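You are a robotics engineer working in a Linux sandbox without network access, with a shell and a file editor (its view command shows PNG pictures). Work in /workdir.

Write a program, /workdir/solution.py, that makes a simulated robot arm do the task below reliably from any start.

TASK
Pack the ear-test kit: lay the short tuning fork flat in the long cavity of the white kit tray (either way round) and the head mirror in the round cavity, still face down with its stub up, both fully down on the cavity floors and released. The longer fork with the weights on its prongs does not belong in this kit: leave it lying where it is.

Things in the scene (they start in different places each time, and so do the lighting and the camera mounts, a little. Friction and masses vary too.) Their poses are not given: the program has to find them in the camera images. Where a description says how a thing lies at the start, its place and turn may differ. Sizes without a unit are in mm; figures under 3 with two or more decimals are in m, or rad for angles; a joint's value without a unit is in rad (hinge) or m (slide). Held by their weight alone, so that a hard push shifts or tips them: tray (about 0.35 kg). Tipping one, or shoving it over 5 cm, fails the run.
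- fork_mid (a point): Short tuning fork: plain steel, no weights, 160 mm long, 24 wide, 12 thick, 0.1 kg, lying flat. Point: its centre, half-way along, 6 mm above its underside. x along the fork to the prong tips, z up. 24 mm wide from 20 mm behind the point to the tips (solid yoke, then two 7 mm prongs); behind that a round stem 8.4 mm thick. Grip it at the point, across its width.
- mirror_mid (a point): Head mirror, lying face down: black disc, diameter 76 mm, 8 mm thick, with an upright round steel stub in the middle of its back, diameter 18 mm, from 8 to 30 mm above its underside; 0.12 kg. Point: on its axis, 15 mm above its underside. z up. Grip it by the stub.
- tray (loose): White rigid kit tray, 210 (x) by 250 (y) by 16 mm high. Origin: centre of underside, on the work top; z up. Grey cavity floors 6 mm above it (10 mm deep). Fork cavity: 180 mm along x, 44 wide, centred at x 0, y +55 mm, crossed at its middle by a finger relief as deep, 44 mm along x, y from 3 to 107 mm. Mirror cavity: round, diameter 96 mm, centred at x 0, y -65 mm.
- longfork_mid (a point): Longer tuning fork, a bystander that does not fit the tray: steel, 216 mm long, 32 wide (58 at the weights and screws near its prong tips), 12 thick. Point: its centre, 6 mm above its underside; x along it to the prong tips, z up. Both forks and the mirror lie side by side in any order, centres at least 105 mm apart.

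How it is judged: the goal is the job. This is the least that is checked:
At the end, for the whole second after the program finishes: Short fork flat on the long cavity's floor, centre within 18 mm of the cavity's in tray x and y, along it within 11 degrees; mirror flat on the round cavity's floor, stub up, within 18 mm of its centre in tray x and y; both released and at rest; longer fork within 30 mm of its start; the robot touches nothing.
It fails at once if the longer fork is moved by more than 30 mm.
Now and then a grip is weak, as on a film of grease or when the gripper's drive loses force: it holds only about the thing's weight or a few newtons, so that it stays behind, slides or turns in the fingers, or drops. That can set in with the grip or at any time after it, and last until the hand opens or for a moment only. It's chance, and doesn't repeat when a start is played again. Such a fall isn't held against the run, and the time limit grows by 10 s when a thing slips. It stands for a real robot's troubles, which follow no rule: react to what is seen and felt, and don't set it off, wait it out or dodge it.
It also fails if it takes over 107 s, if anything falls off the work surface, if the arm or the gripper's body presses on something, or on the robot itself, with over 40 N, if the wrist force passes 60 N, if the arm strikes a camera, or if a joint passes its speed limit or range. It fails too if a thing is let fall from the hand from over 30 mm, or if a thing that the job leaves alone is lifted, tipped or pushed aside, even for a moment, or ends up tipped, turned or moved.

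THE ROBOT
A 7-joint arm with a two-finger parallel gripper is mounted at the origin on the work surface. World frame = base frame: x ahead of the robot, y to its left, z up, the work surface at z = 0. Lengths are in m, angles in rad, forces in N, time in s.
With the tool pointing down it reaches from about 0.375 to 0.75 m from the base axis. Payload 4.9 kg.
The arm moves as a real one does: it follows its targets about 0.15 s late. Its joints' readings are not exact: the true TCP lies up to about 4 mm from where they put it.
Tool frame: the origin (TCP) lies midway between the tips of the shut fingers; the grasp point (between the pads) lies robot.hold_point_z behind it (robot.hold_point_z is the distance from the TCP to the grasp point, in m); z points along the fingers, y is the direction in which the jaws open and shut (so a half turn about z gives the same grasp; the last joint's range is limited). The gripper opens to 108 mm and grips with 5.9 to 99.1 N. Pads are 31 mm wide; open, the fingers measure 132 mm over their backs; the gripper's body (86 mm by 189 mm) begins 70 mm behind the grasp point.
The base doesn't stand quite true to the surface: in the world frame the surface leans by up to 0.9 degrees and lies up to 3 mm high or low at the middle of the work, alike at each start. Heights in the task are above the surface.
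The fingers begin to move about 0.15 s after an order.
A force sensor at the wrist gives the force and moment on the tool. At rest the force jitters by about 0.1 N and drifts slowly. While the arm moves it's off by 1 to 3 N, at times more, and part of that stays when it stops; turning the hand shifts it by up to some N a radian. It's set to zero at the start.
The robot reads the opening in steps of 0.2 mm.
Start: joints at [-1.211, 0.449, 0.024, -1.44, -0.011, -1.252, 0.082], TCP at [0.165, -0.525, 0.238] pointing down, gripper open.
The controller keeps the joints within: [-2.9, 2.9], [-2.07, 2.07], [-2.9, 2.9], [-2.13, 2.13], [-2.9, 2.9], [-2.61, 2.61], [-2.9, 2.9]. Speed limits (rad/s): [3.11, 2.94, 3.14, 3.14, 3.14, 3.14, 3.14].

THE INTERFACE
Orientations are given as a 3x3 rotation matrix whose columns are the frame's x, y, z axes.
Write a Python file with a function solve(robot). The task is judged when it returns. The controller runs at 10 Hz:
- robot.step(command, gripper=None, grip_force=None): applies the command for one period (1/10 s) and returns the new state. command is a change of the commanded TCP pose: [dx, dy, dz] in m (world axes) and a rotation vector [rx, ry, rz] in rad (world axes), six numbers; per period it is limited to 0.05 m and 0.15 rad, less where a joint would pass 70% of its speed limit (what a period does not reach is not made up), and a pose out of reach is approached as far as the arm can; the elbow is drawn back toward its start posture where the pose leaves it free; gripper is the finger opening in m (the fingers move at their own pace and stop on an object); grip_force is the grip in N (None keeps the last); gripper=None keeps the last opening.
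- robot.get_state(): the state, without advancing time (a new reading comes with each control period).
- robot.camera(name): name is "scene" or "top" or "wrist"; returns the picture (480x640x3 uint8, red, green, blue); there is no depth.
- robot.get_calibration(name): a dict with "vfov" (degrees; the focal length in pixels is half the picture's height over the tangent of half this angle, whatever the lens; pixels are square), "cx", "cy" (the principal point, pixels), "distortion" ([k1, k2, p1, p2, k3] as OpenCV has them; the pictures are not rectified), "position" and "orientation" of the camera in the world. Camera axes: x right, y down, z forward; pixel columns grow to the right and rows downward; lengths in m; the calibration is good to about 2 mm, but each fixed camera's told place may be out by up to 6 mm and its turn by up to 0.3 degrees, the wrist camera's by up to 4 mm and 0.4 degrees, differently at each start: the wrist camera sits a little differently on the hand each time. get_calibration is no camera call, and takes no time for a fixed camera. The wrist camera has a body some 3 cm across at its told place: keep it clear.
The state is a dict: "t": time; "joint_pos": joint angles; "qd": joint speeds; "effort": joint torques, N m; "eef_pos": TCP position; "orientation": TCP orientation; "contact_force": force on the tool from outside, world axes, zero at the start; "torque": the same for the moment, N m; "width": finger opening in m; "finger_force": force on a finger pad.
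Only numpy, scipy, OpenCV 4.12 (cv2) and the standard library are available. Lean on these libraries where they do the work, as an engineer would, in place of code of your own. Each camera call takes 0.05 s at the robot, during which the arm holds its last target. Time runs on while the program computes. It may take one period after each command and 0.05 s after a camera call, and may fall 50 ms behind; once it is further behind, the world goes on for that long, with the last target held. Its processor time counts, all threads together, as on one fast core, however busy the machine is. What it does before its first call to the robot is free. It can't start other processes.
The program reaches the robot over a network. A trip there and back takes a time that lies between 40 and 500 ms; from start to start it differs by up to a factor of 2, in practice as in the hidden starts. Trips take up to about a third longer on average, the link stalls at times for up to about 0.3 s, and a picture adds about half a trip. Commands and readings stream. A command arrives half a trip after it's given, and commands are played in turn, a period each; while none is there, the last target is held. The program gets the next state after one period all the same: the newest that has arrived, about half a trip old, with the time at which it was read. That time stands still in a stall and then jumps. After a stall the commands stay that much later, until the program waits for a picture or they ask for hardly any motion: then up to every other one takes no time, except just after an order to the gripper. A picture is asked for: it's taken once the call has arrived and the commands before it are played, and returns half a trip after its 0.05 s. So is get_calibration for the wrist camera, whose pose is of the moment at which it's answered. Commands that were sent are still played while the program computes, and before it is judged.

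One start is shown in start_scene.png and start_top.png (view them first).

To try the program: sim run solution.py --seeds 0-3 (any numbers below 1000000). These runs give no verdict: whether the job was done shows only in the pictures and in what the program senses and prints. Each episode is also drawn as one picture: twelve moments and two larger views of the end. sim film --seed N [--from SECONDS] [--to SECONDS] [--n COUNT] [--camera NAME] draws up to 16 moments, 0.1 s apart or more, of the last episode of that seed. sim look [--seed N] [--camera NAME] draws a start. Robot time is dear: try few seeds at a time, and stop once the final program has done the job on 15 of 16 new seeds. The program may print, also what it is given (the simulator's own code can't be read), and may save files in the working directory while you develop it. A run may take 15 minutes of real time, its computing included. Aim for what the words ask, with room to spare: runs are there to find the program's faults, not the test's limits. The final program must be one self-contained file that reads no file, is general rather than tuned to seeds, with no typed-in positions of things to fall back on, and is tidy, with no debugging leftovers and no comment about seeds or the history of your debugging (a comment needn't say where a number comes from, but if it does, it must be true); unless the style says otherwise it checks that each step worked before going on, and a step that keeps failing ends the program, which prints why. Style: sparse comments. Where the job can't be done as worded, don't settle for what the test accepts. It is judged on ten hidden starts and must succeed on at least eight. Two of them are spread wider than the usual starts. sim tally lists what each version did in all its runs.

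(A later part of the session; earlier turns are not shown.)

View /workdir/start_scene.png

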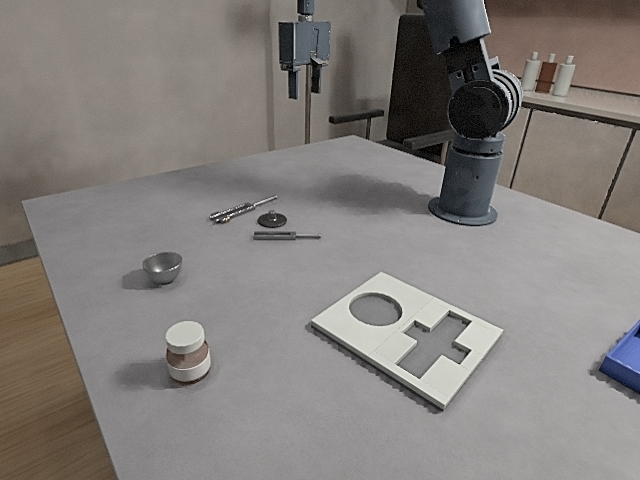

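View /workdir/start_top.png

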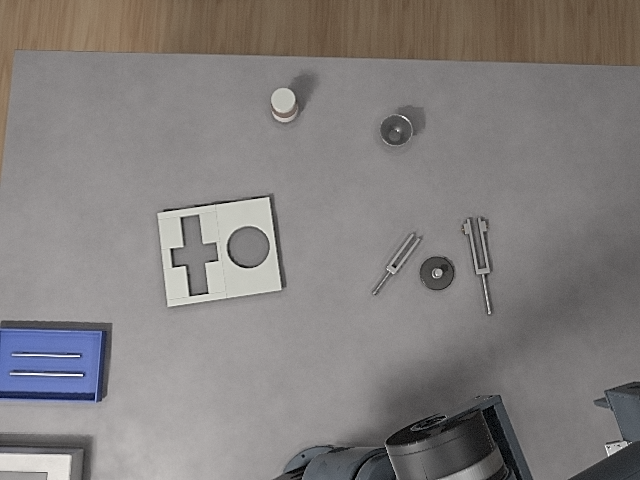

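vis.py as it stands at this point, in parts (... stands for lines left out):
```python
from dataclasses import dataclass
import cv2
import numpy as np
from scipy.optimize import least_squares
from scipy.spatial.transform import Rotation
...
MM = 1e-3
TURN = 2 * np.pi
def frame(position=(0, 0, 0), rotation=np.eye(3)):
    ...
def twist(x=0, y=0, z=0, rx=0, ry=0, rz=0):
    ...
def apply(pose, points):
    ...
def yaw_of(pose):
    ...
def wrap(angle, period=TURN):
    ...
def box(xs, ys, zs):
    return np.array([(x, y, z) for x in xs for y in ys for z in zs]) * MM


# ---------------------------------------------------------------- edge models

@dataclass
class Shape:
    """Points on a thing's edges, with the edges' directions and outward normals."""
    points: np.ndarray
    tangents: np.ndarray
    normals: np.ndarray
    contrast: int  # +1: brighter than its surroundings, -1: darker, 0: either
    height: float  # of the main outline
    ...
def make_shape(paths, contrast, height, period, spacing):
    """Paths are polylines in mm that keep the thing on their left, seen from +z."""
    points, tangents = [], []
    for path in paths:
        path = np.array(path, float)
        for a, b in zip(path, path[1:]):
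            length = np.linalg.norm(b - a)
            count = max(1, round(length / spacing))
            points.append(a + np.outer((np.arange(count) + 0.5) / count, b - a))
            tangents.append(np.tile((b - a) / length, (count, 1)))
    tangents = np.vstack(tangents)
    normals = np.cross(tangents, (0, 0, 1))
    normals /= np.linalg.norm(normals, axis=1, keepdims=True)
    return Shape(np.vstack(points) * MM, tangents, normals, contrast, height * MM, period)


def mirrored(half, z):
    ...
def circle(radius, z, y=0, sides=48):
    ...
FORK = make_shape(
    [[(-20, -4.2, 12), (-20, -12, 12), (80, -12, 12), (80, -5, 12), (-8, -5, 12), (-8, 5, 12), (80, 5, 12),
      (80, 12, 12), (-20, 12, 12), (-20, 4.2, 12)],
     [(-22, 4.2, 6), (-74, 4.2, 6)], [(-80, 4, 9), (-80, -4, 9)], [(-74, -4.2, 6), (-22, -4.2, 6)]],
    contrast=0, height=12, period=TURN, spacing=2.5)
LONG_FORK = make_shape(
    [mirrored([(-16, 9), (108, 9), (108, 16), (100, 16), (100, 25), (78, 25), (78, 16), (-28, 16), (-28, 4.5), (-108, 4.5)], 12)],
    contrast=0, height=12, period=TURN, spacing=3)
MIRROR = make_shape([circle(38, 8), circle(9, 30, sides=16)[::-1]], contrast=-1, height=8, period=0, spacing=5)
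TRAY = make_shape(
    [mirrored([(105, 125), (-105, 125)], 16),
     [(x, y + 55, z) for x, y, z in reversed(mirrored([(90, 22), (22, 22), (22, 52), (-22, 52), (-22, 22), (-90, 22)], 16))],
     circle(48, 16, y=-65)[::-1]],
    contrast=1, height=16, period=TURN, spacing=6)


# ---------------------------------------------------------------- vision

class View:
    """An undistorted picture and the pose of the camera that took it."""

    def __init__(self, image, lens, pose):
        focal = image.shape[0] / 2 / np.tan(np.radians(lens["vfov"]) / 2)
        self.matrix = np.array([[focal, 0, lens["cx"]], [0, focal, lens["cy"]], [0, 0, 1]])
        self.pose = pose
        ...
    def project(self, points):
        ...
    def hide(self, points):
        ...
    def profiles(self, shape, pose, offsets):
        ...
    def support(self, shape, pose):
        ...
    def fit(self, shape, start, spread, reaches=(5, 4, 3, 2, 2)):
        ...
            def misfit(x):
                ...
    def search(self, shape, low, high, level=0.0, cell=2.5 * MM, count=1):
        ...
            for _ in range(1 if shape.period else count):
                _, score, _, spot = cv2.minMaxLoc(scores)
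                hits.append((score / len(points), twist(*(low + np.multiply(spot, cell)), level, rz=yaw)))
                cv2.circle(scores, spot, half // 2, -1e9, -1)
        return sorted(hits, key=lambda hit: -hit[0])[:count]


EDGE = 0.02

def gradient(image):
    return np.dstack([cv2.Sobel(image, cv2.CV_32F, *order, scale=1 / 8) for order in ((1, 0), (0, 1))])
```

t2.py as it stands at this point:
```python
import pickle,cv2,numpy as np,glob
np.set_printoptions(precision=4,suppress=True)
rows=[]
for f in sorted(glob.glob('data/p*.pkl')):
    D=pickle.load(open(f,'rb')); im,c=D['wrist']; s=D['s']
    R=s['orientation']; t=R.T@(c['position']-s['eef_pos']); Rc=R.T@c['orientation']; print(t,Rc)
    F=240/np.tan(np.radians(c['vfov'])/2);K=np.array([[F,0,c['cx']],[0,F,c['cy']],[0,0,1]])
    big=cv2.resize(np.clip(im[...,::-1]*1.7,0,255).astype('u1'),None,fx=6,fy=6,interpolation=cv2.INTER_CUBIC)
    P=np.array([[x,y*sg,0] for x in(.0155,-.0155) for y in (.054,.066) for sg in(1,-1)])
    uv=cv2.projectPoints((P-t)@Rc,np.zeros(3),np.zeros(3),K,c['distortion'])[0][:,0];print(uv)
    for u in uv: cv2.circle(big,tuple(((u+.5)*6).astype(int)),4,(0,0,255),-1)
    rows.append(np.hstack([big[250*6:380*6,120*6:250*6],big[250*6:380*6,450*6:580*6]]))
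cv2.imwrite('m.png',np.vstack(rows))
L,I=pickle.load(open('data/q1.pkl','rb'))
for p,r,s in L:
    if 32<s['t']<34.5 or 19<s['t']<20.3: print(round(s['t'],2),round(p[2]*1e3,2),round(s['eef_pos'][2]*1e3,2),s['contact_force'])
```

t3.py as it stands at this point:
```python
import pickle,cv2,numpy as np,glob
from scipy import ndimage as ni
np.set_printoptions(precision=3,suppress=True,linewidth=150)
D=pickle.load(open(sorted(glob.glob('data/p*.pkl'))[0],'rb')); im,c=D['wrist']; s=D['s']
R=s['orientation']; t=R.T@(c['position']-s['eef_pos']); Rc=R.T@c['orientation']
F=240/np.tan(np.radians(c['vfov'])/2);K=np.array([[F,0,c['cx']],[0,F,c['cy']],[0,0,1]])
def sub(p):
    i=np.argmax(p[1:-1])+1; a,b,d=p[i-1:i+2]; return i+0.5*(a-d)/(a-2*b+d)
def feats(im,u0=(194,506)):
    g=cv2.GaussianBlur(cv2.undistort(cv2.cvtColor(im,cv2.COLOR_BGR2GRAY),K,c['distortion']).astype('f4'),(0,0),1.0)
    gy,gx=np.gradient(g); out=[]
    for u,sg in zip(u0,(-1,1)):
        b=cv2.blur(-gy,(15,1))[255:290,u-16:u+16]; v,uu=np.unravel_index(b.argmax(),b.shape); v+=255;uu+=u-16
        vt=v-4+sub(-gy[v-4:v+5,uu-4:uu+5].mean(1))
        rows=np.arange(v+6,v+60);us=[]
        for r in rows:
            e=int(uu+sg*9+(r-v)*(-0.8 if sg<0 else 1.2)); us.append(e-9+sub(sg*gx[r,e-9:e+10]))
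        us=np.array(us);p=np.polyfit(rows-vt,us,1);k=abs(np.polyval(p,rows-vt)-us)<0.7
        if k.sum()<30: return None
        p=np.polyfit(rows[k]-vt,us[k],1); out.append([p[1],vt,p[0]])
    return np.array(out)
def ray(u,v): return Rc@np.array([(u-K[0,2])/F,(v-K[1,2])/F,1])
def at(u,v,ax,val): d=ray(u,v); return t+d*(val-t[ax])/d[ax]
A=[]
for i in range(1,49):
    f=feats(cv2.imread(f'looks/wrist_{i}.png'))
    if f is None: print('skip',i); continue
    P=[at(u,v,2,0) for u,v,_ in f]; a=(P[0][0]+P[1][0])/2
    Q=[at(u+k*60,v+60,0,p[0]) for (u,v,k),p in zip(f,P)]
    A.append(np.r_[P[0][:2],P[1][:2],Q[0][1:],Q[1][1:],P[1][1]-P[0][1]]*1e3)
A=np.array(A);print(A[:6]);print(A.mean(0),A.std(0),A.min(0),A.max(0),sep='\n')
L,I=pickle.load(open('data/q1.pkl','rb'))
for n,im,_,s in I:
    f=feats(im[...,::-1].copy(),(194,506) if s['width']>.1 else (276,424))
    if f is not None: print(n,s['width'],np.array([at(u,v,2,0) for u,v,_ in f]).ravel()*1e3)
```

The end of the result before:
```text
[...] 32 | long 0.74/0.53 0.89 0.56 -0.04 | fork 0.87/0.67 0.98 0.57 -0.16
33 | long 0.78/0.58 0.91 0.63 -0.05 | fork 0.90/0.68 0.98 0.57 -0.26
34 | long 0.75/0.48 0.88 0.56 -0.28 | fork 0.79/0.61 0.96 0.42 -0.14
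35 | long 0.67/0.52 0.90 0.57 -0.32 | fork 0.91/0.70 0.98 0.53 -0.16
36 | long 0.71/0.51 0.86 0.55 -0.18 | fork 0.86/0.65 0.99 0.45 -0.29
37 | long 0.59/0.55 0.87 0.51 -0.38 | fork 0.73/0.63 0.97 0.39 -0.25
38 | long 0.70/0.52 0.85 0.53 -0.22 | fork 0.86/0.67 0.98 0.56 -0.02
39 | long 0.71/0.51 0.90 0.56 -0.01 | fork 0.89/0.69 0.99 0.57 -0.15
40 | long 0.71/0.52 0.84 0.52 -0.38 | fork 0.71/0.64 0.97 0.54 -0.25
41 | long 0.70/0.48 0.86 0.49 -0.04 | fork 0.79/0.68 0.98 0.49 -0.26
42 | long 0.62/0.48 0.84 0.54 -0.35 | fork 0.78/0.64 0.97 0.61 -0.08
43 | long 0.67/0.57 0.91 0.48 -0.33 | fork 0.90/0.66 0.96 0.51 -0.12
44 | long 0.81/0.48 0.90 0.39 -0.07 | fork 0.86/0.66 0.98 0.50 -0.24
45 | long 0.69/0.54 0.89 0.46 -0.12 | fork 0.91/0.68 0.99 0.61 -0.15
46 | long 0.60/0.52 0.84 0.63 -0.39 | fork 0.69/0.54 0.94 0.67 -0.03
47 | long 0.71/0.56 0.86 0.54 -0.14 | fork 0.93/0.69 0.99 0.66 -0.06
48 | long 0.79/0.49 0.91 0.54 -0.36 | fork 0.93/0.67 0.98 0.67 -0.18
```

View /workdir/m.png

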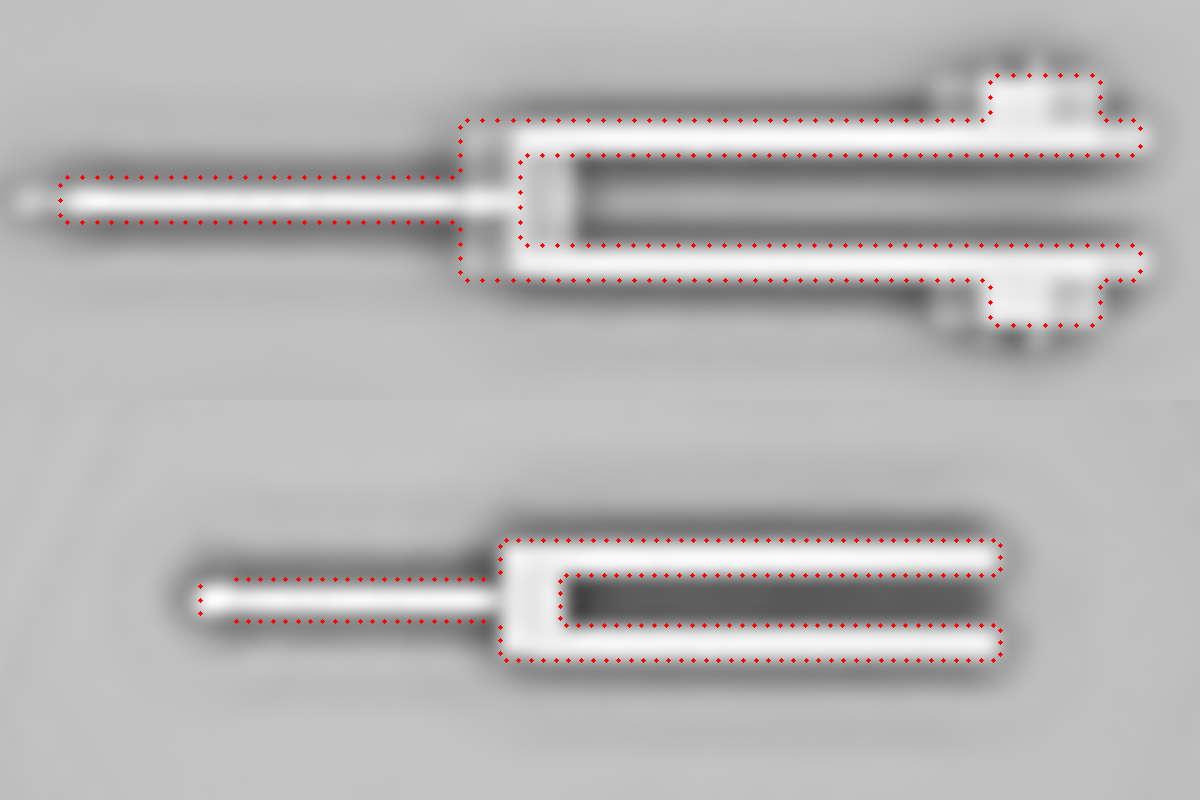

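```bash
cd /workdir; cat > solution.py <<'E'
"""Pack the short tuning fork and the head mirror into the kit tray.

The top camera finds the things; the wrist camera, calibrated on the fingertips, fixes each one
before it is gripped, in the hand, and after it is released. The last stretch down is done by feel.
Every thing's frame has its origin on its underside, below its centre.
"""
from dataclasses import dataclass, replace

import cv2
import numpy as np
from scipy.optimize import least_squares

cv2.setNumThreads(1)

MM = 1e-3
TURN = 2 * np.pi
EDGE = 0.02  # slope of log brightness per pixel that counts as half an edge
WORK_AREA = (0.25, -0.62), (0.80, 0.52)
NEAREST_REACH = 0.38
LOOK_HEIGHT = 0.12
SEARCH_HEIGHT = 0.20
OPENING = 38 * MM
GRIP_FORCE = 20.0
TOUCH_FORCE = 5.0
ATTEMPTS = 4


class Setback(Exception):
    """A step did not work, but may on another attempt."""


class Failure(Exception):
    """The job cannot go on."""


# ---------------------------------------------------------------- poses

def frame(position, rotation):
    pose = np.eye(4)
    pose[:3, :3], pose[:3, 3] = rotation, position
    return pose


def twist(x=0, y=0, z=0, rx=0, ry=0, rz=0):
    return frame((x, y, z), cv2.Rodrigues(np.array([rx, ry, rz], float))[0])


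def pointing_down(position, yaw):
    return twist(*position, rz=yaw) @ twist(rx=np.pi)


def apply(pose, points):
    return np.asarray(points) @ pose[:3, :3].T + pose[:3, 3]


def relative(base, pose):
    return np.linalg.inv(base) @ pose


def yaw_of(pose):
    return np.arctan2(pose[1, 0], pose[0, 0])


def hand_yaw(pose, period):
    """Of the yaws that suit a thing, the one nearest to facing away from the base."""
    outward = np.arctan2(pose[1, 3], pose[0, 3])
    if not period:
        return outward
    return outward + (yaw_of(pose) - outward + np.pi / 2) % np.pi - np.pi / 2


def box(xs, ys, zs):
    return np.array([(x, y, z) for x in xs for y in ys for z in zs]) * MM


# ---------------------------------------------------------------- models

@dataclass
class Shape:
    """Points on a thing's edges, with the edges' directions and outward normals."""
    points: np.ndarray
    tangents: np.ndarray
    normals: np.ndarray
    contrast: int  # +1: brighter than its surroundings, -1: darker, 0: either
    height: float  # of the main outline
    period: float  # smallest turn that looks the same; 0 for a round thing


def make_shape(paths, contrast, height, period, spacing):
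    """Paths are polylines in mm that keep the thing on their left, seen from +z."""
    points, tangents = [], []
    for path in paths:
        path = np.array(path, float)
        for a, b in zip(path, path[1:]):
            length = np.linalg.norm(b - a)
            count = max(1, round(length / spacing))
            points.append(a + np.outer((np.arange(count) + 0.5) / count, b - a))
            tangents.append(np.tile((b - a) / length, (count, 1)))
    tangents = np.vstack(tangents)
    normals = np.cross(tangents, (0, 0, 1))
    normals /= np.linalg.norm(normals, axis=1, keepdims=True)
    return Shape(np.vstack(points) * MM, tangents, normals, contrast, height * MM, period)


def symmetric(half, z, y=0):
    """Closed outline from its left half, given from +x to -x."""
    ring = half + [(a, -b) for a, b in reversed(half)] + half[:1]
    return [(a, y + b, z) for a, b in ring]


def circle(radius, z, y=0, sides=48):
    return [(radius * np.cos(a), y + radius * np.sin(a), z) for a in np.linspace(0, TURN, sides + 1)]


def finger_shape(opening):
    """The fingers' outline on the camera's side, in the tool frame."""
    half = opening / MM / 2
    right = [(15, half + 3.5, 0), (15, half + 10.7, 0), (15, half + 12.5, -52)]
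    left = [(x, -y, z) for x, y, z in reversed(right)]
    return make_shape([left, right], contrast=-1, height=0, period=TURN, spacing=1.5)


def hand_boxes(opening):
    """Fingers, their carriages and the gripper's body, in the tool frame."""
    half = opening / MM / 2
    fingers = [box((-18, 17), (side * (half - 2), side * (half + 15)), (1, -70)) for side in (-1, 1)]
    carriages = [box((-20, 22), (side * (half + 8), side * (half + 75)), (-55, -85)) for side in (-1, 1)]
    return fingers + carriages + [box((-43, 36), (-95, 95), (-80, -120))]


FORK = make_shape(
    [[(-20, -4.2, 12), (-20, -12, 12), (80, -12, 12), (80, -5, 12), (-8, -5, 12),
      (-8, 5, 12), (80, 5, 12), (80, 12, 12), (-20, 12, 12), (-20, 4.2, 12)],
     [(-22, 4.2, 6), (-74, 4.2, 6)], [(-80, 4, 9), (-80, -4, 9)], [(-74, -4.2, 6), (-22, -4.2, 6)]],
    contrast=0, height=12, period=TURN, spacing=2.5)
LONG_FORK = make_shape(
    [symmetric([(-5, 9), (108, 9), (108, 16), (100, 16), (100, 25), (77, 25), (77, 16),
                (-18, 16), (-18, 4.5), (-108, 4.5)], 12)],
    contrast=1, height=12, period=TURN, spacing=3)
MIRROR = make_shape([circle(38, 8), circle(9, 30, sides=16)[::-1]], contrast=-1, height=8, period=0, spacing=5)
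TRAY = make_shape(
    [symmetric([(105, 125), (-105, 125)], 16),
     symmetric([(90, 22), (22, 22), (22, 52), (-22, 52), (-22, 22), (-90, 22)], 16, y=55)[::-1],
     circle(48, 16, y=-65)[::-1]],
    contrast=1, height=16, period=TURN, spacing=6)
E
cat > t6.py <<'E'
exec(open('solution.py').read())
v0=open('vis.py').read(); exec(v0[v0.index('class View'):v0.index('EDGE = 0.02')]); exec(v0[v0.index('def gradient'):])
import pickle,time
np.set_printoptions(precision=2,suppress=True,linewidth=150)
L,I=pickle.load(open('data/q1.pkl','rb'))
c=I[0][2]; s=I[0][3]; T=lambda s:frame(s['eef_pos'],s['orientation'])
mount=relative(T(s),frame(c['position'],c['orientation']))
def cal(im):
    v=View(im,c,mount); sh=finger_shape(.1076)
    p=v.fit(sh,np.eye(4),np.array([.004,.004,.004,0,0,.005]),(16,10,6,3,2)); return p,v.support(sh,p)
A=[]
for i in range(1,49):
    p,sup=cal(cv2.imread(f'looks/wrist_{i}.png')[...,::-1].copy()); A.append([*p[:3,3]*1e3,np.degrees(yaw_of(p)),sup])
A=np.array(A);print(A.mean(0),A.std(0),A.min(0),A.max(0),sep='\n'); print(A[:6])
mount=relative(cal(I[0][1])[0],mount)
out=[]
for n,im,_,s in I[1:7]:
    v=View(im,c,T(s)@mount)
    for b in hand_boxes(s['width']): v.hide(apply(T(s),b))
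    sh={'m':MIRROR,'f':FORK,'t':TRAY}[n[0]]
    t=time.process_time()
    sc,p=v.search(sh,s['eef_pos'][:2]-.025,s['eef_pos'][:2]+.025,cell=.003 if sh is TRAY else .0015)[0]
    t1=time.process_time()
    p=v.fit(sh,p,np.array([.005,.005,.008,.02,.02,.05]) if sh is TRAY else np.array([.005,.005,.008,0,0,.05]),(8,5,3,2,2))
    print(n,round(sc,2),p[:3,3]*1e3,np.degrees([yaw_of(p),p[0,2],p[1,2]]),v.support(sh,p),t1-t,time.process_time()-t1)
    big=cv2.undistort(im[...,::-1].copy(),v.matrix,c['distortion']); big[v.clear==0,0]+=50
    big=cv2.resize(big,None,fx=1.5,fy=1.5)
    for u in v.project(apply(p,sh.points)): cv2.circle(big,tuple(np.round((u+.5)*1.5-.5).astype(int)),1,(0,0,255),-1)
    out.append(big)
cv2.imwrite('m.png',np.vstack([np.hstack(out[2*r:2*r+2]) for r in range(3)]))
E
python3 t6.py
```

View /workdir/m.png

```text
[-0.26 -0.23  0.01 -0.11  0.98]
[1.89 1.53 1.93 0.18 0.01]
[-3.39 -3.54 -3.73 -0.43  0.95]
[3.46 3.05 3.37 0.28 0.99]
[[-1.75 -2.71 -0.35 -0.33  0.99]
 [-3.13  0.75  0.59  0.08  0.99]
 [ 0.    0.1  -1.39 -0.23  0.99]
 [ 0.6   0.18  2.71 -0.23  0.99]
 [ 2.58  1.02  2.3  -0.03  0.99]
 [-0.4   1.29 -2.54 -0.22  0.99]]
mirror 0.82 [ 507.27 -420.56   -1.25] [0. 0. 0.] 0.8517865971442518 0.003892167999999696 0.014415984000000215
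mirror low 0.65 [ 506.95 -421.24   -0.09] [0. 0. 0.] 0.8300759720413304 0.002502479000000335 0.014655573999999838
fork 0.66 [627.74 -70.74   1.  ] [-140.77    0.      0.  ] 0.9732654038867581 0.4007264349999997 0.018114302999999943
forklow 0.43 [628.27 -71.86   2.11] [-141.27    0.      0.  ] 0.933576037404923 0.4101342849999998 0.021007190999999814
tray 0.62 [573.74 296.41   7.06] [12.5  -0.87 -0.9 ] 0.981429199524133 0.33818220899999973 0.02251314300000029
trayhi 0.75 [574.1  296.9    7.34] [12.54 -0.91 -0.88] 0.9840157855123851 0.3250808930000004 0.019346512999999455
```

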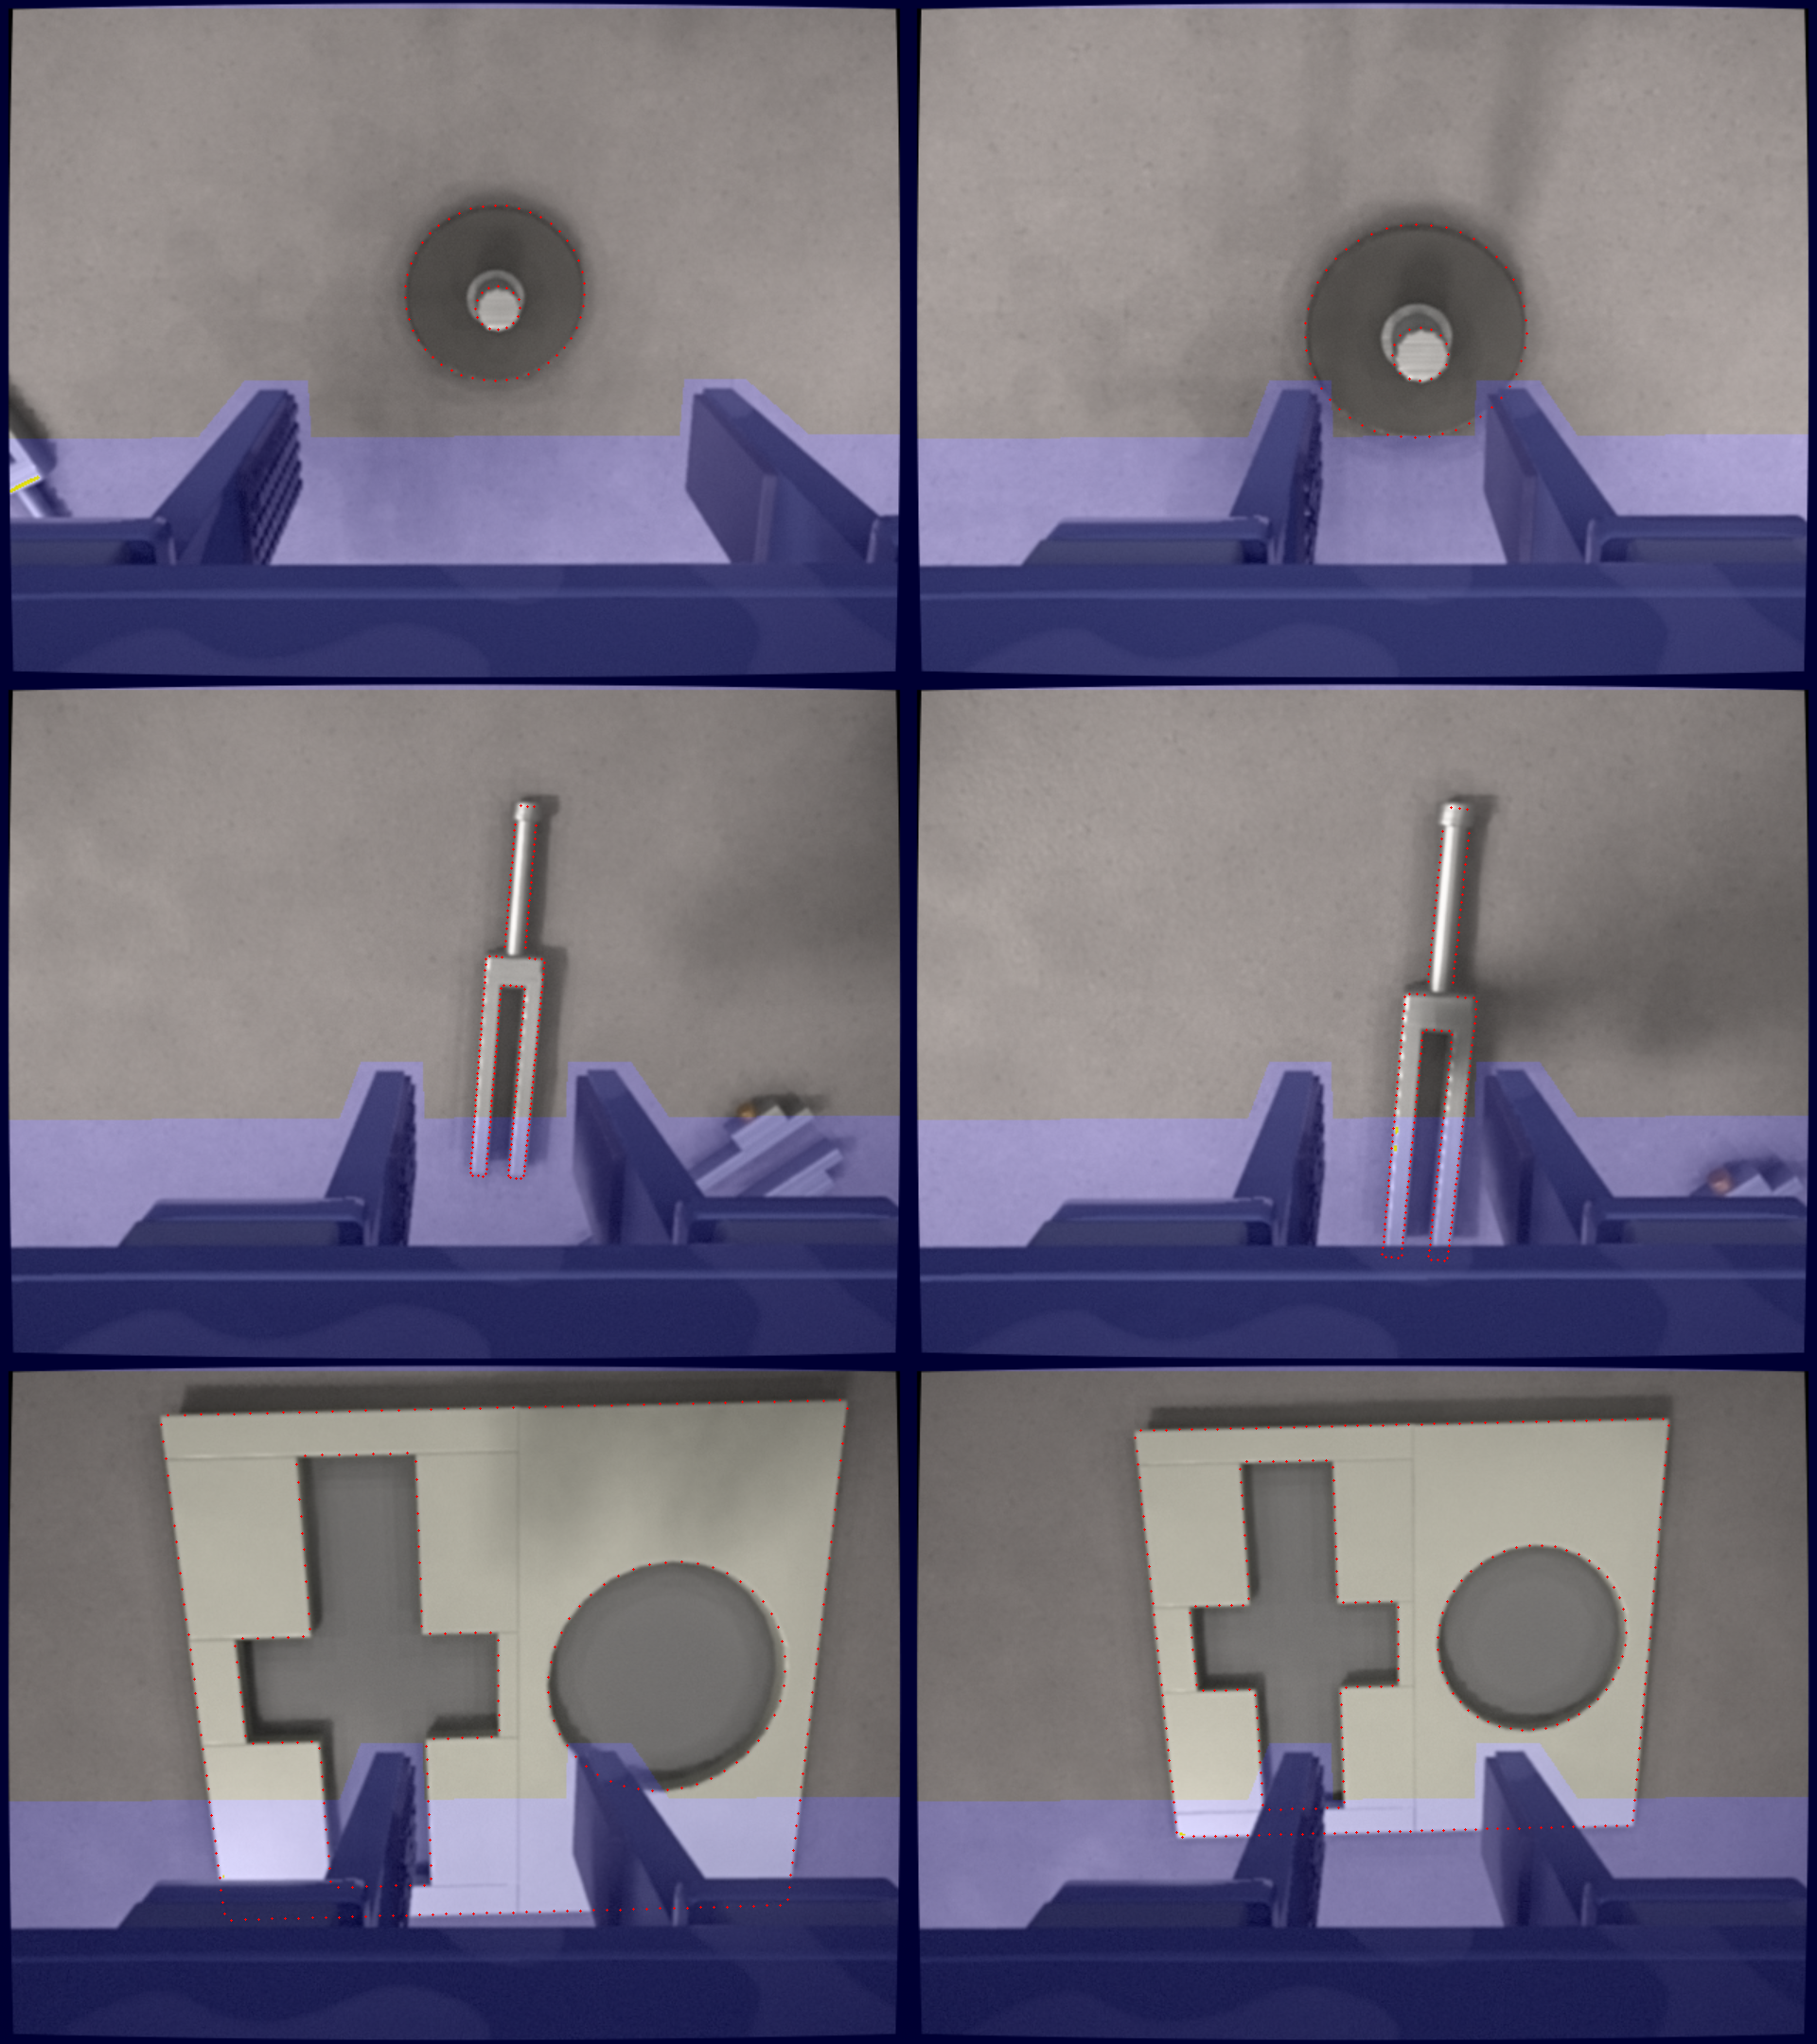

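```bash
cd /workdir; python3 - <<'E'
s=open('solution.py').read()
s=s.replace("""    carriages = [box((-20, 22), (side * (half + 8), side * (half + 75)), (-55, -85)) for side in (-1, 1)]
    return fingers + carriages + [box((-43, 36), (-95, 95), (-80, -120))]""",
"""    carriages = [box((-18, 17), (side * half, side * (half + 60)), (-70,)) for side in (-1, 1)]
    return fingers + carriages + [box((-43, 14), (-95, 95), (-80,))]""")
s+='''

@dataclass
class Item:
    """A thing to be packed; lengths in m."""
    name: str
    shape: Shape
    cavity: np.ndarray  # pose of the cavity's floor on the tray
    width: float  # between the pads
    tip_height: float  # of the fingertips over its underside when gripped
    top: float
    carry_height: float


SHORT_FORK = Item("short fork", FORK, twist(0, 55 * MM, 6 * MM), 24 * MM, 1.5 * MM, 12 * MM, LOOK_HEIGHT)
HEAD_MIRROR = Item("head mirror", MIRROR, twist(0, -65 * MM, 6 * MM), 18 * MM, 13 * MM, 30 * MM, 0.07)


# ---------------------------------------------------------------- vision

def gradient(image):
    return np.dstack([cv2.Sobel(image, cv2.CV_32F, *order, scale=1 / 8) for order in ((1, 0), (0, 1))])


def edginess(slope):
    slope = np.maximum(slope, 0)
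    return slope**2 / (slope**2 + EDGE**2)


class View:
    """An undistorted picture and the pose of the camera that took it."""

    def __init__(self, image, lens, pose):
        focal = image.shape[0] / 2 / np.tan(np.radians(lens["vfov"]) / 2)
        self.matrix = np.array([[focal, 0, lens["cx"]], [0, focal, lens["cy"]], [0, 0, 1]])
        self.pose = pose
        self.projection = self.matrix @ np.linalg.inv(pose)[:3]
        grey = cv2.cvtColor(image, cv2.COLOR_RGB2GRAY).astype(np.float32)
        maps = cv2.initUndistortRectifyMap(self.matrix, np.asarray(lens["distortion"], float), None,
                                           self.matrix, grey.shape[::-1], cv2.CV_32FC1)
        grey = cv2.remap(grey, *maps, cv2.INTER_LINEAR, borderMode=cv2.BORDER_REPLICATE)
        self.grey = np.log(cv2.GaussianBlur(grey, (0, 0), 0.6) + 40)
        self.gradient = gradient(self.grey)
        self.clear = np.pad(np.ones(np.subtract(grey.shape, 20), np.uint8), 10)

    def project(self, points):
        rays = apply(self.projection, points)
        return rays[:, :2] / rays[:, 2:]

    def hide(self, points):
        """Ignore the part of the picture that these points span."""
        hull = cv2.convexHull(np.round(self.project(points)).astype(np.int32))
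        cv2.fillConvexPoly(self.clear, hull, 0)

    def profiles(self, shape, pose, offsets):
        """Edge slopes along each model point's normal, and which points are in plain sight."""
        pixels = self.project(apply(pose, shape.points))
        along = self.project(apply(pose, shape.points + MM * shape.tangents)) - pixels
        outward = self.project(apply(pose, shape.points + MM * shape.normals)) - pixels
        normals = along[:, ::-1] * (1, -1) / np.linalg.norm(along, axis=1, keepdims=True)
        normals *= np.sign((normals * outward).sum(1, keepdims=True))
        spots = (pixels[:, None] + normals[:, None] * offsets[:, None]).astype(np.float32)
        seen = cv2.remap(self.clear, spots, None, cv2.INTER_NEAREST).all(1)
        slopes = (cv2.remap(self.gradient, spots, None, cv2.INTER_LINEAR) * normals[:, None]).sum(2)
        return pixels, normals, -shape.contrast * slopes if shape.contrast else abs(slopes), seen

    def support(self, shape, pose):
        """Share of the visible outline that lies on an edge in the picture."""
        _, _, slopes, seen = self.profiles(shape, pose, np.linspace(-1, 1, 3))
        return edginess(slopes[seen].max(1)).sum() / max(seen.sum(), 0.25 * len(seen))

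    def fit(self, shape, start, spread, reaches=(6, 4, 3, 2, 2)):
        """Pull the shape onto the edges near it; spread is the expected size of each twist argument."""
        change = np.zeros(6)
        for reach in reaches:
            offsets = np.linspace(-reach, reach, 41)
            pixels, normals, slopes, seen = self.profiles(shape, start @ twist(*change * spread), offsets)
            best = (slopes * np.exp(-0.5 * (offsets / reach) ** 2)).argmax(1)
            weights = seen * edginess(slopes[np.arange(len(best)), best])
            found = pixels + normals * offsets[best, None]

            def misfit(x):
                gaps = self.project(apply(start @ twist(*x * spread), shape.points)) - found
                return np.r_[weights * (gaps * normals).sum(1), x]

            change = least_squares(misfit, change, loss="soft_l1", f_scale=reach / 4, max_nfev=6).x
        return start @ twist(*change * spread)

    def search(self, shape, low, high, cell, level=0.0, yaws=(0, TURN)):
        """Score and pose of the best flat match in a rectangle, by edge directions in a plan view."""
        half = int(np.linalg.norm(shape.points[:, :2], axis=1).max() / cell) + 2
        size = np.ceil(np.subtract(high, low) / cell).astype(int) + 2 * half + 1
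        x, y = np.subtract(low, half * cell)
        warp = self.projection @ [[cell, 0, x], [0, cell, y], [0, 0, level + shape.height], [0, 0, 1]]
        blur = 0.5 * cell * self.matrix[0, 0] / self.pose[2, 3]
        grey = cv2.GaussianBlur(self.grey, (0, 0), blur) if blur > 1 else self.grey
        grey, clear = (cv2.warpPerspective(layer, warp, size, flags=cv2.INTER_LINEAR | cv2.WARP_INVERSE_MAP)
                       for layer in (grey, self.clear))
        field = gradient(grey).view(np.complex64) * cv2.erode(clear, None)[..., None]
        field /= np.sqrt(abs(field) ** 2 + (2 * EDGE) ** 2)
        # Squaring a direction makes it the same for both signs of contrast.
        field, power = (-shape.contrast * field, 1) if shape.contrast else (field**2, 2)
        outline = abs(shape.points[:, 2] - shape.height) < 8 * MM
        points, normals = (a[outline, 0] + 1j * a[outline, 1] for a in (shape.points, shape.normals))
        matches = []
        for yaw in np.arange(*yaws, 1.6 / half) if shape.period else [0]:
            turn = np.exp(1j * yaw)
            spots = np.round(points * turn / cell + half * (1 + 1j))
            template = np.zeros((2 * half + 1, 2 * half + 1, 1), np.complex64)
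            np.add.at(template, (spots.imag.astype(int), spots.real.astype(int), 0), (normals * turn) ** power)
            scores = cv2.matchTemplate(field.view(np.float32), template.view(np.float32), cv2.TM_CCORR)
            _, score, _, spot = cv2.minMaxLoc(scores)
            matches.append((score / len(points), twist(*(low + np.multiply(spot, cell)), level, rz=yaw)))
        return max(matches, key=lambda match: match[0])

    def find_near(self, shape, guess, cell, tilt):
        """Exact pose of a thing that lies about where it is expected, or None."""
        centre, yaw = guess[:2, 3], yaw_of(guess)
        _, pose = self.search(shape, centre - 25 * MM, centre + 25 * MM, cell, guess[2, 3], (yaw - 0.2, yaw + 0.2))
        pose = self.fit(shape, pose, (5 * MM, 5 * MM, 8 * MM, tilt, tilt, 0.05))
        return pose if self.support(shape, pose) > 0.6 else None


# ---------------------------------------------------------------- arm

class Arm:
    """The hand, always pointing down, with its camera."""

    def __init__(self, robot):
        self.robot = robot
        self.state = robot.get_state()
        self.target = self.pose()
        self.held_width = None
        self.lens = robot.get_calibration("wrist")
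        self.mount = relative(self.pose(), frame(self.lens["position"], self.lens["orientation"]))

    def pose(self):
        return frame(self.state["eef_pos"], self.state["orientation"])

    def step(self, target=None, **gripper):
        target = self.target if target is None else target
        turn = cv2.Rodrigues(target[:3, :3] @ self.target[:3, :3].T)[0].ravel()
        self.state = self.robot.step(np.r_[target[:3, 3] - self.target[:3, 3], turn], **gripper)
        self.target = target
        if self.held_width and abs(self.state["width"] - self.held_width) > 2.5 * MM:
            self.held_width = None
            raise Setback("it slipped out of the fingers")

    def move(self, position, yaw, speed=0.45):
        start, start_yaw = self.target[:3, 3], yaw_of(self.target)
        outward = np.arctan2(start[1], start[0])
        start_yaw = outward + (start_yaw - outward + np.pi) % TURN - np.pi
        duration = 1.5 * max(np.linalg.norm(position - start) / speed, abs(yaw - start_yaw) / 1.1, 0.2)
        nearest = min(NEAREST_REACH, np.hypot(*start[:2]), np.hypot(*position[:2]))
        for share in np.linspace(0, 1, int(np.ceil(10 * duration)) + 1)[1:]:
            share = share**2 * (3 - 2 * share)
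            point = start + share * (position - start)
            point[:2] *= max(1, nearest / np.hypot(*point[:2]))
            self.step(pointing_down(point, start_yaw + share * (yaw - start_yaw)))

    def move_up(self, height, speed=0.2):
        x, y, z = self.target[:3, 3]
        outward = np.arctan2(y, x)
        self.move(np.array([x, y, max(z, height)]), outward + (yaw_of(self.target) - outward + np.pi) % TURN - np.pi, speed)

    def settle(self):
        """Wait until the readings show the hand at rest on its target."""
        for _ in range(25):
            self.step()
            if np.linalg.norm(self.state["eef_pos"] - self.target[:3, 3]) < 1.5 * MM:
                return
        self.target = self.pose()
        raise Setback("the arm did not reach its target")

    def feel_down(self, expected, lowest):
        """Descend until something is touched, and return whether it was.

        The arm is stiff and the readings are late, so the target leads the last reading by little.
        """
        self.settle()
        resting = self.state["contact_force"][2]
        for _ in range(150):
            height = self.state["eef_pos"][2]
            target = self.target.copy()
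            if self.state["contact_force"][2] - resting > TOUCH_FORCE:
                target[2, 3] = height
                self.step(target)
                return True
            if height < lowest + 0.7 * MM:
                return False
            goal = max(np.clip(expected, height - 2.8 * MM, height - 1.4 * MM), lowest)
            target[2, 3] -= np.clip(target[2, 3] - goal, 0, 0.8 * MM)
            self.step(target)
        raise Setback("the descent stalled")

    def open(self, opening):
        self.held_width = None
        self.step(gripper=opening)
        for _ in range(20):
            if abs(self.state["width"] - opening) < 3 * MM:
                return
            self.step()

    def grip(self, width):
        self.step(gripper=0.0, grip_force=GRIP_FORCE)
        for _ in range(20):
            before = self.state["width"]
            self.step()
            if self.state["finger_force"] > GRIP_FORCE / 2 and abs(self.state["width"] - before) < 0.3 * MM:
                break
        else:
            raise Setback("the grip is weak")
        if abs(self.state["width"] - width) > 2 * MM:
            raise Setback(f"the fingers closed to {self.state['width'] / MM:.1f} mm")
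        self.held_width = width

    def calibrate(self):
        """Correct the camera's place on the hand by where it sees the fingers."""
        view = View(self.robot.camera("wrist"), self.lens, self.mount)
        fingers = finger_shape(self.state["width"])
        hand = view.fit(fingers, np.eye(4), (4 * MM, 4 * MM, 4 * MM, 0, 0, 0.005), (16, 10, 6, 3, 2))
        if view.support(fingers, hand) > 0.7 and np.linalg.norm(hand[:3, 3]) < 8 * MM:
            self.mount = relative(hand, self.mount)
        else:
            print("fingers not made out; using the wrist camera's told place")

    def look(self):
        for _ in range(3):
            self.step()
        image = self.robot.camera("wrist")
        self.step()
        view = View(image, self.lens, self.pose() @ self.mount)
        for part in hand_boxes(self.state["width"]):
            view.hide(apply(self.pose(), part))
        return view


# ---------------------------------------------------------------- job

class Job:
    def __init__(self, robot):
        self.robot = robot
        self.arm = Arm(robot)
        self.home = self.arm.pose()
        self.poses = {}
        self.tray = self.long_fork = None
        self.aligned = False

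    def top_view(self):
        lens = self.robot.get_calibration("top")
        return View(self.robot.camera("top"), lens, frame(lens["position"], lens["orientation"]))

    def survey(self):
        view = self.top_view()

        def find(name, shape, cell):
            score, pose = view.search(shape, *WORK_AREA, cell)
            if score < 0.45:
                raise Failure(f"the top camera does not show the {name}")
            pose = view.fit(shape, pose, (5 * MM, 5 * MM, 0, 0, 0, 0.05), (2, 1.5, 1.5))
            view.hide(apply(pose, shape.points))
            return pose

        self.tray = find("tray", TRAY, 6 * MM)
        self.poses[HEAD_MIRROR.name] = find(HEAD_MIRROR.name, MIRROR, 2 * MM)
        self.long_fork = find("long fork", LONG_FORK, 3 * MM)
        self.poses[SHORT_FORK.name] = find(SHORT_FORK.name, replace(FORK, contrast=1), 3 * MM)

    def hover(self, pose, item, height, speed=0.45):
        self.arm.move(np.r_[pose[:2, 3], height], hand_yaw(pose, item.shape.period), speed)

    def over_tray(self, pose):
        return (abs(relative(self.tray, pose)[:2, 3]) < (0.105, 0.125)).all()

    def fix_tray(self, view):
        tray = view.find_near(TRAY, self.tray, 3 * MM, tilt=0.02)
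        if tray is None:
            raise Failure("the wrist camera does not show the tray")
        self.tray = tray

    def fix(self, item):
        """Update the item's pose from right above it; False if it is not there."""
        guess = self.poses[item.name]
        self.hover(guess, item, LOOK_HEIGHT)
        view = self.arm.look()
        pose = view.find_near(item.shape, guess, 1.5 * MM, tilt=0.01)
        if pose is None:
            return False
        if not self.aligned:
            # The top camera's error is much the same for all things.
            shift = twist(*(pose - guess)[:3, 3])
            self.tray, self.long_fork = shift @ self.tray, shift @ self.long_fork
            self.poses = {name: shift @ other for name, other in self.poses.items()}
            self.aligned = True
        self.poses[item.name] = pose
        if self.over_tray(pose):
            self.fix_tray(view)
        return True

    def seated(self, item):
        """Whether the item lies within its cavity's outline, at the height of the floor."""
        pose = relative(self.tray @ item.cavity, self.poses[item.name])
        outline = apply(pose, item.shape.points)[:, :2]
        if item is SHORT_FORK:
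            inside = (abs(outline) < (91 * MM, 23 * MM)).all()
        else:
            inside = (np.linalg.norm(outline, axis=1) < 49 * MM).all()
        return inside and abs(pose[2, 3]) < 5 * MM

    def pick(self, item):
        """Grip and lift the item; return its pose in the hand."""
        arm, pose = self.arm, self.poses[item.name]
        yaw = hand_yaw(pose, item.shape.period)
        underside = pose[2, 3]
        arm.move(np.r_[pose[:2, 3], underside + 20 * MM], yaw, 0.15)
        if item is SHORT_FORK:
            touched = arm.feel_down(underside + MM, underside - 6 * MM)
        else:
            touched = arm.feel_down(underside, underside + item.tip_height)
        if touched:
            arm.step(twist(z=1.5 * MM) @ arm.target)
        arm.grip(item.width)
        held = relative(arm.pose(), twist(*pose[:2, 3], arm.pose()[2, 3] - item.tip_height, rz=yaw_of(pose)))
        arm.move_up(item.carry_height)
        return held

    def place(self, item, held):
        arm = self.arm
        self.hover(self.tray @ item.cavity, item, LOOK_HEIGHT, 0.3)
        view = arm.look()
        seen = view.fit(item.shape, arm.pose() @ held, (3 * MM, 2 * MM, 2 * MM, 0, 0.05, 0.02))
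        view.hide(apply(seen, item.shape.points))
        self.fix_tray(view)
        floor = self.tray @ item.cavity
        yaw = hand_yaw(floor, item.shape.period)
        resting = pointing_down(floor[:3, 3] + (0, 0, item.tip_height), yaw)
        self.poses[item.name] = resting @ held
        arm.move(floor[:3, 3] + (0, 0, max(item.top, item.tip_height + 10 * MM) + 3 * MM), yaw, 0.15)
        if not arm.feel_down(resting[2, 3] + MM, resting[2, 3] - 8 * MM):
            raise Setback("no floor was felt")
        arm.open(OPENING)
        arm.move_up(LOOK_HEIGHT)

    def pack(self, item):
        for attempt in range(ATTEMPTS + 1):
            if not self.fix(item):
                raise Failure("lost")
            if self.seated(item):
                print(f"{item.name} packed")
                return
            self.place(item, self.pick(item))

    def run(self):
        self.arm.calibrate()
        self.survey()
        self.arm.step(gripper=OPENING)
        for item in (SHORT_FORK, HEAD_MIRROR):
            self.pack(item)


def solve(robot):
    try:
        Job(robot).run()
    except Failure as reason:
        print(f"stopped: {reason}")
'''
open('solution.py','w').write(s)
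E
cat > hook.py <<'E'

# ---- development recording
import pickle, time as _time
np.set_printoptions(precision=1, suppress=True, linewidth=160)
REC = dict(views=[], log=[]); NOW = [0]
def _p(p): return f"{p[:3,3]*1e3} yaw {np.degrees(yaw_of(p)):.1f} tilt {np.degrees(p[:2,2])}"
_vi = View.__init__
def vi(self, image, lens, pose):
    _vi(self, image, lens, pose); self.rec = dict(im=image, lens=lens, pose=pose, fits=[], t=NOW[0], clear=self.clear); REC['views'].append(self.rec)
View.__init__ = vi
_fit = View.fit
def fit(self, shape, start, *a, **k):
    p = _fit(self, shape, start, *a, **k); s = self.support(shape, p)
    n = {len(FORK.points): 'fork', len(MIRROR.points): 'mirror', len(TRAY.points): 'tray', len(LONG_FORK.points): 'long'}.get(len(shape.points), 'fingers')
    self.rec['fits'].append((n, shape.points, start, p, s))
    if self.pose[2,3] < 1 and n != 'fingers' and VERBOSE: print(f"  {NOW[0]:.1f} {n} {_p(p)} sup {s:.2f} moved {relative(start,p)[:3,3]*1e3}")
    return p
View.fit = fit
_st = Arm.step
def st(self, *a, **k):
    try: _st(self, *a, **k)
    finally: NOW[0] = self.state['t']; REC['log'].append((self.target.copy(), self.state))
Arm.step = st
_fd = Arm.feel_down
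def fd(self, expected, lowest):
    t = NOW[0]; r = _fd(self, expected, lowest)
    print(f"  {t:.1f}-{NOW[0]:.1f} feel {r} z {self.state['eef_pos'][2]*1e3:.1f} expected {expected*1e3:.1f}"); return r
Arm.feel_down = fd
_se = Job.seated
def se(self, item):
    r = _se(self, item)
    if self.over_tray(self.poses[item.name]): print(f"  {NOW[0]:.1f} in cavity", _p(relative(self.tray @ item.cavity, self.poses[item.name])), r)
    return r
Job.seated = se
VERBOSE = True
_solve = solve
def solve(robot):
    try: _solve(robot)
    finally:
        c = robot.get_calibration('top')['position']; name = 'data/r%d.pkl' % (abs(c[0]*1e7+c[1]*1e9) % 1e6)
        pickle.dump(REC, open(name, 'wb')); print(name)
E
cat > show.py <<'E'
import sys,pickle
exec(open('solution.py').read())
out=[]
for f in sys.argv[1:]:
  R=pickle.load(open(f,'rb'))
  for r in R['views'][2:]:
    v=View(r['im'],r['lens'],r['pose'])
    big=cv2.undistort(r['im'][...,::-1].copy(),v.matrix,np.array(r['lens']['distortion'])); big[r['clear']==0,0]=np.minimum(big[r['clear']==0,0],225)+30
    for n,pts,st,p,s in r['fits']:
        for u in v.project(apply(p,pts)):
            u=np.round(u).astype(int)
            if 0<=u[0]<640 and 0<=u[1]<480: cv2.circle(big,tuple(u),1,(0,0,255) if n!='tray' else (0,160,0),-1)
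    cv2.putText(big,f"{r['t']:.1f}",(10,470),0,.7,(255,255,255),2); out.append(big)
while len(out)%3: out.append(0*out[0])
cv2.imwrite('m.png',np.vstack([np.hstack(out[i:i+3]) for i in range(0,len(out),3)]))
E
cat solution.py hook.py > dev.py; sim run dev.py --seeds 1-2
```

```text
seed 1: ran (85.38 s, 2.01 s of it while the program computed)
  peaks (forces smoothed over 0.04 s; joint_speed as a share of its limit): {'wrist_N': 25.05, 'joint_speed': 0.25}
  printed:
      8.2 fork [627.7 -70.8  -1.5] yaw -140.8 tilt [-0.3 -0.1] sup 0.97 moved [ 0.1  0.1 -1.5]
      9.3-16.1 feel True z 3.6 expected -0.5
      21.7 fork [562.  347.7 123.1] yaw -167.4 tilt [4.  0.9] sup 0.93 moved [ 0.4 -0.1  4.6]
      21.7 tray [573.6 296.5   6.5] yaw 12.5 tilt [-0.5 -1.2] sup 0.98 moved [0.4 0.2 8. ]
      22.6-30.3 feel True z 14.3 expected 16.1
      33.7 fork [563.1 348.2  15. ] yaw -168.2 tilt [-3.5  9.9] sup 0.97 moved [1.1 2.3 1.4]
      33.7 tray [573.2 296.5   6.4] yaw 12.4 tilt [-0.7 -1.2] sup 0.98 moved [ 0.8  0.8 -0.1]
      33.7 in cavity [ 1.4 -2.2  1.6] yaw 179.4 tilt [-0.4 11.4] True
    short fork packed
      37.7 mirror [ 507.1 -421.9    0.1] yaw -0.0 tilt [-1.4  0.8] sup 0.86 moved [0.7 0.3 1.5]
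      38.8-42.5 feel False z 13.7 expected 0.1
      49.0 mirror [585.6 232.2 104.5] yaw 61.4 tilt [-0.5 -1. ] sup 0.96 moved [-1.2  1.  -2.7]
      49.0 tray [573.9 296.7   7.5] yaw 12.6 tilt [-0.5 -0.4] sup 0.99 moved [1.9 0.8 1.1]
      49.9-62.9 feel True z 20.4 expected 27.2
      66.3 mirror [590.8 242.7  22.6] yaw 0.0 tilt [ 0. -1.] sup 0.73 moved [ 2.4 -0.1  9.4]
      66.3 tray [574.6 295.8   7.6] yaw 12.5 tilt [-0.7 -0.6] sup 0.99 moved [ 1.6 -0.2  0.1]
      66.3 in cavity [4.5 9.7 9.3] yaw -12.5 tilt [ 0.6 -0.6] False
      67.0-70.7 feel False z 36.1 expected 22.6
      74.2 mirror [582.6 229.9  96. ] yaw -0.8 tilt [-2.2  0. ] sup 0.98 moved [ -6.   -2.5 -11.1]
      74.2 tray [573.8 296.    7. ] yaw 12.5 tilt [-0.5 -0.4] sup 0.99 moved [ 0.5  1.1 -0.6]
      74.9-79.9 feel True z 35.5 expected 26.6
      83.4 mirror [598.2 230.3   8.7] yaw 0.0 tilt [-0.1  0. ] sup 0.30 moved [-0.7  0.1 -4. ]
    stopped: lost
    data/r527828.pkl
seed 2: stopped at 17.62 s: the program stopped with an error, or used up its computing time (17.62 s, 2.1 s of it while the program computed)
  peaks (forces smoothed over 0.04 s; joint_speed as a share of its limit): {'wrist_N': 51.77, 'joint_speed': 0.16}
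  printed:
    Traceback (most recent call last):
      File "/workdir/dev.py", line 548, in solve
        try: _solve(robot)
             ~~~~~~^^^^^^^
      File "/workdir/dev.py", line 508, in solve
        Job(robot).run()
        ~~~~~~~~~~~~~~^^
      File "/workdir/dev.py", line 503, in run
        self.pack(item)
        ~~~~~~~~~^^^^^^
      File "/workdir/dev.py", line 496, in pack
        self.place(item, self.pick(item))
                         ~~~~~~~~~^^^^^^
      File "/workdir/dev.py", line 467, in pick
        arm.grip(item.width)
        ~~~~~~~~^^^^^^^^^^^^
      File "/workdir/dev.py", line 359, in grip
        raise Setback(f"the fingers closed to {self.state['width'] / MM:.1f} mm")
    program.Setback: the fingers closed to 37.8 mm
      8.8 fork [ 439.6 -104.6   -2.1] yaw 54.7 tilt [-11.3   8.4] sup 0.95 moved [-0.8 -2.8 -2.1]
      10.0-17.0 feel True z 2.2 expected -1.1
    data/r508071.pkl
seed 1 drawn, picture: /workdir/pics/film_6_1.png
seed 2 drawn, picture: /workdir/pics/film_6_2.png
2 run
```

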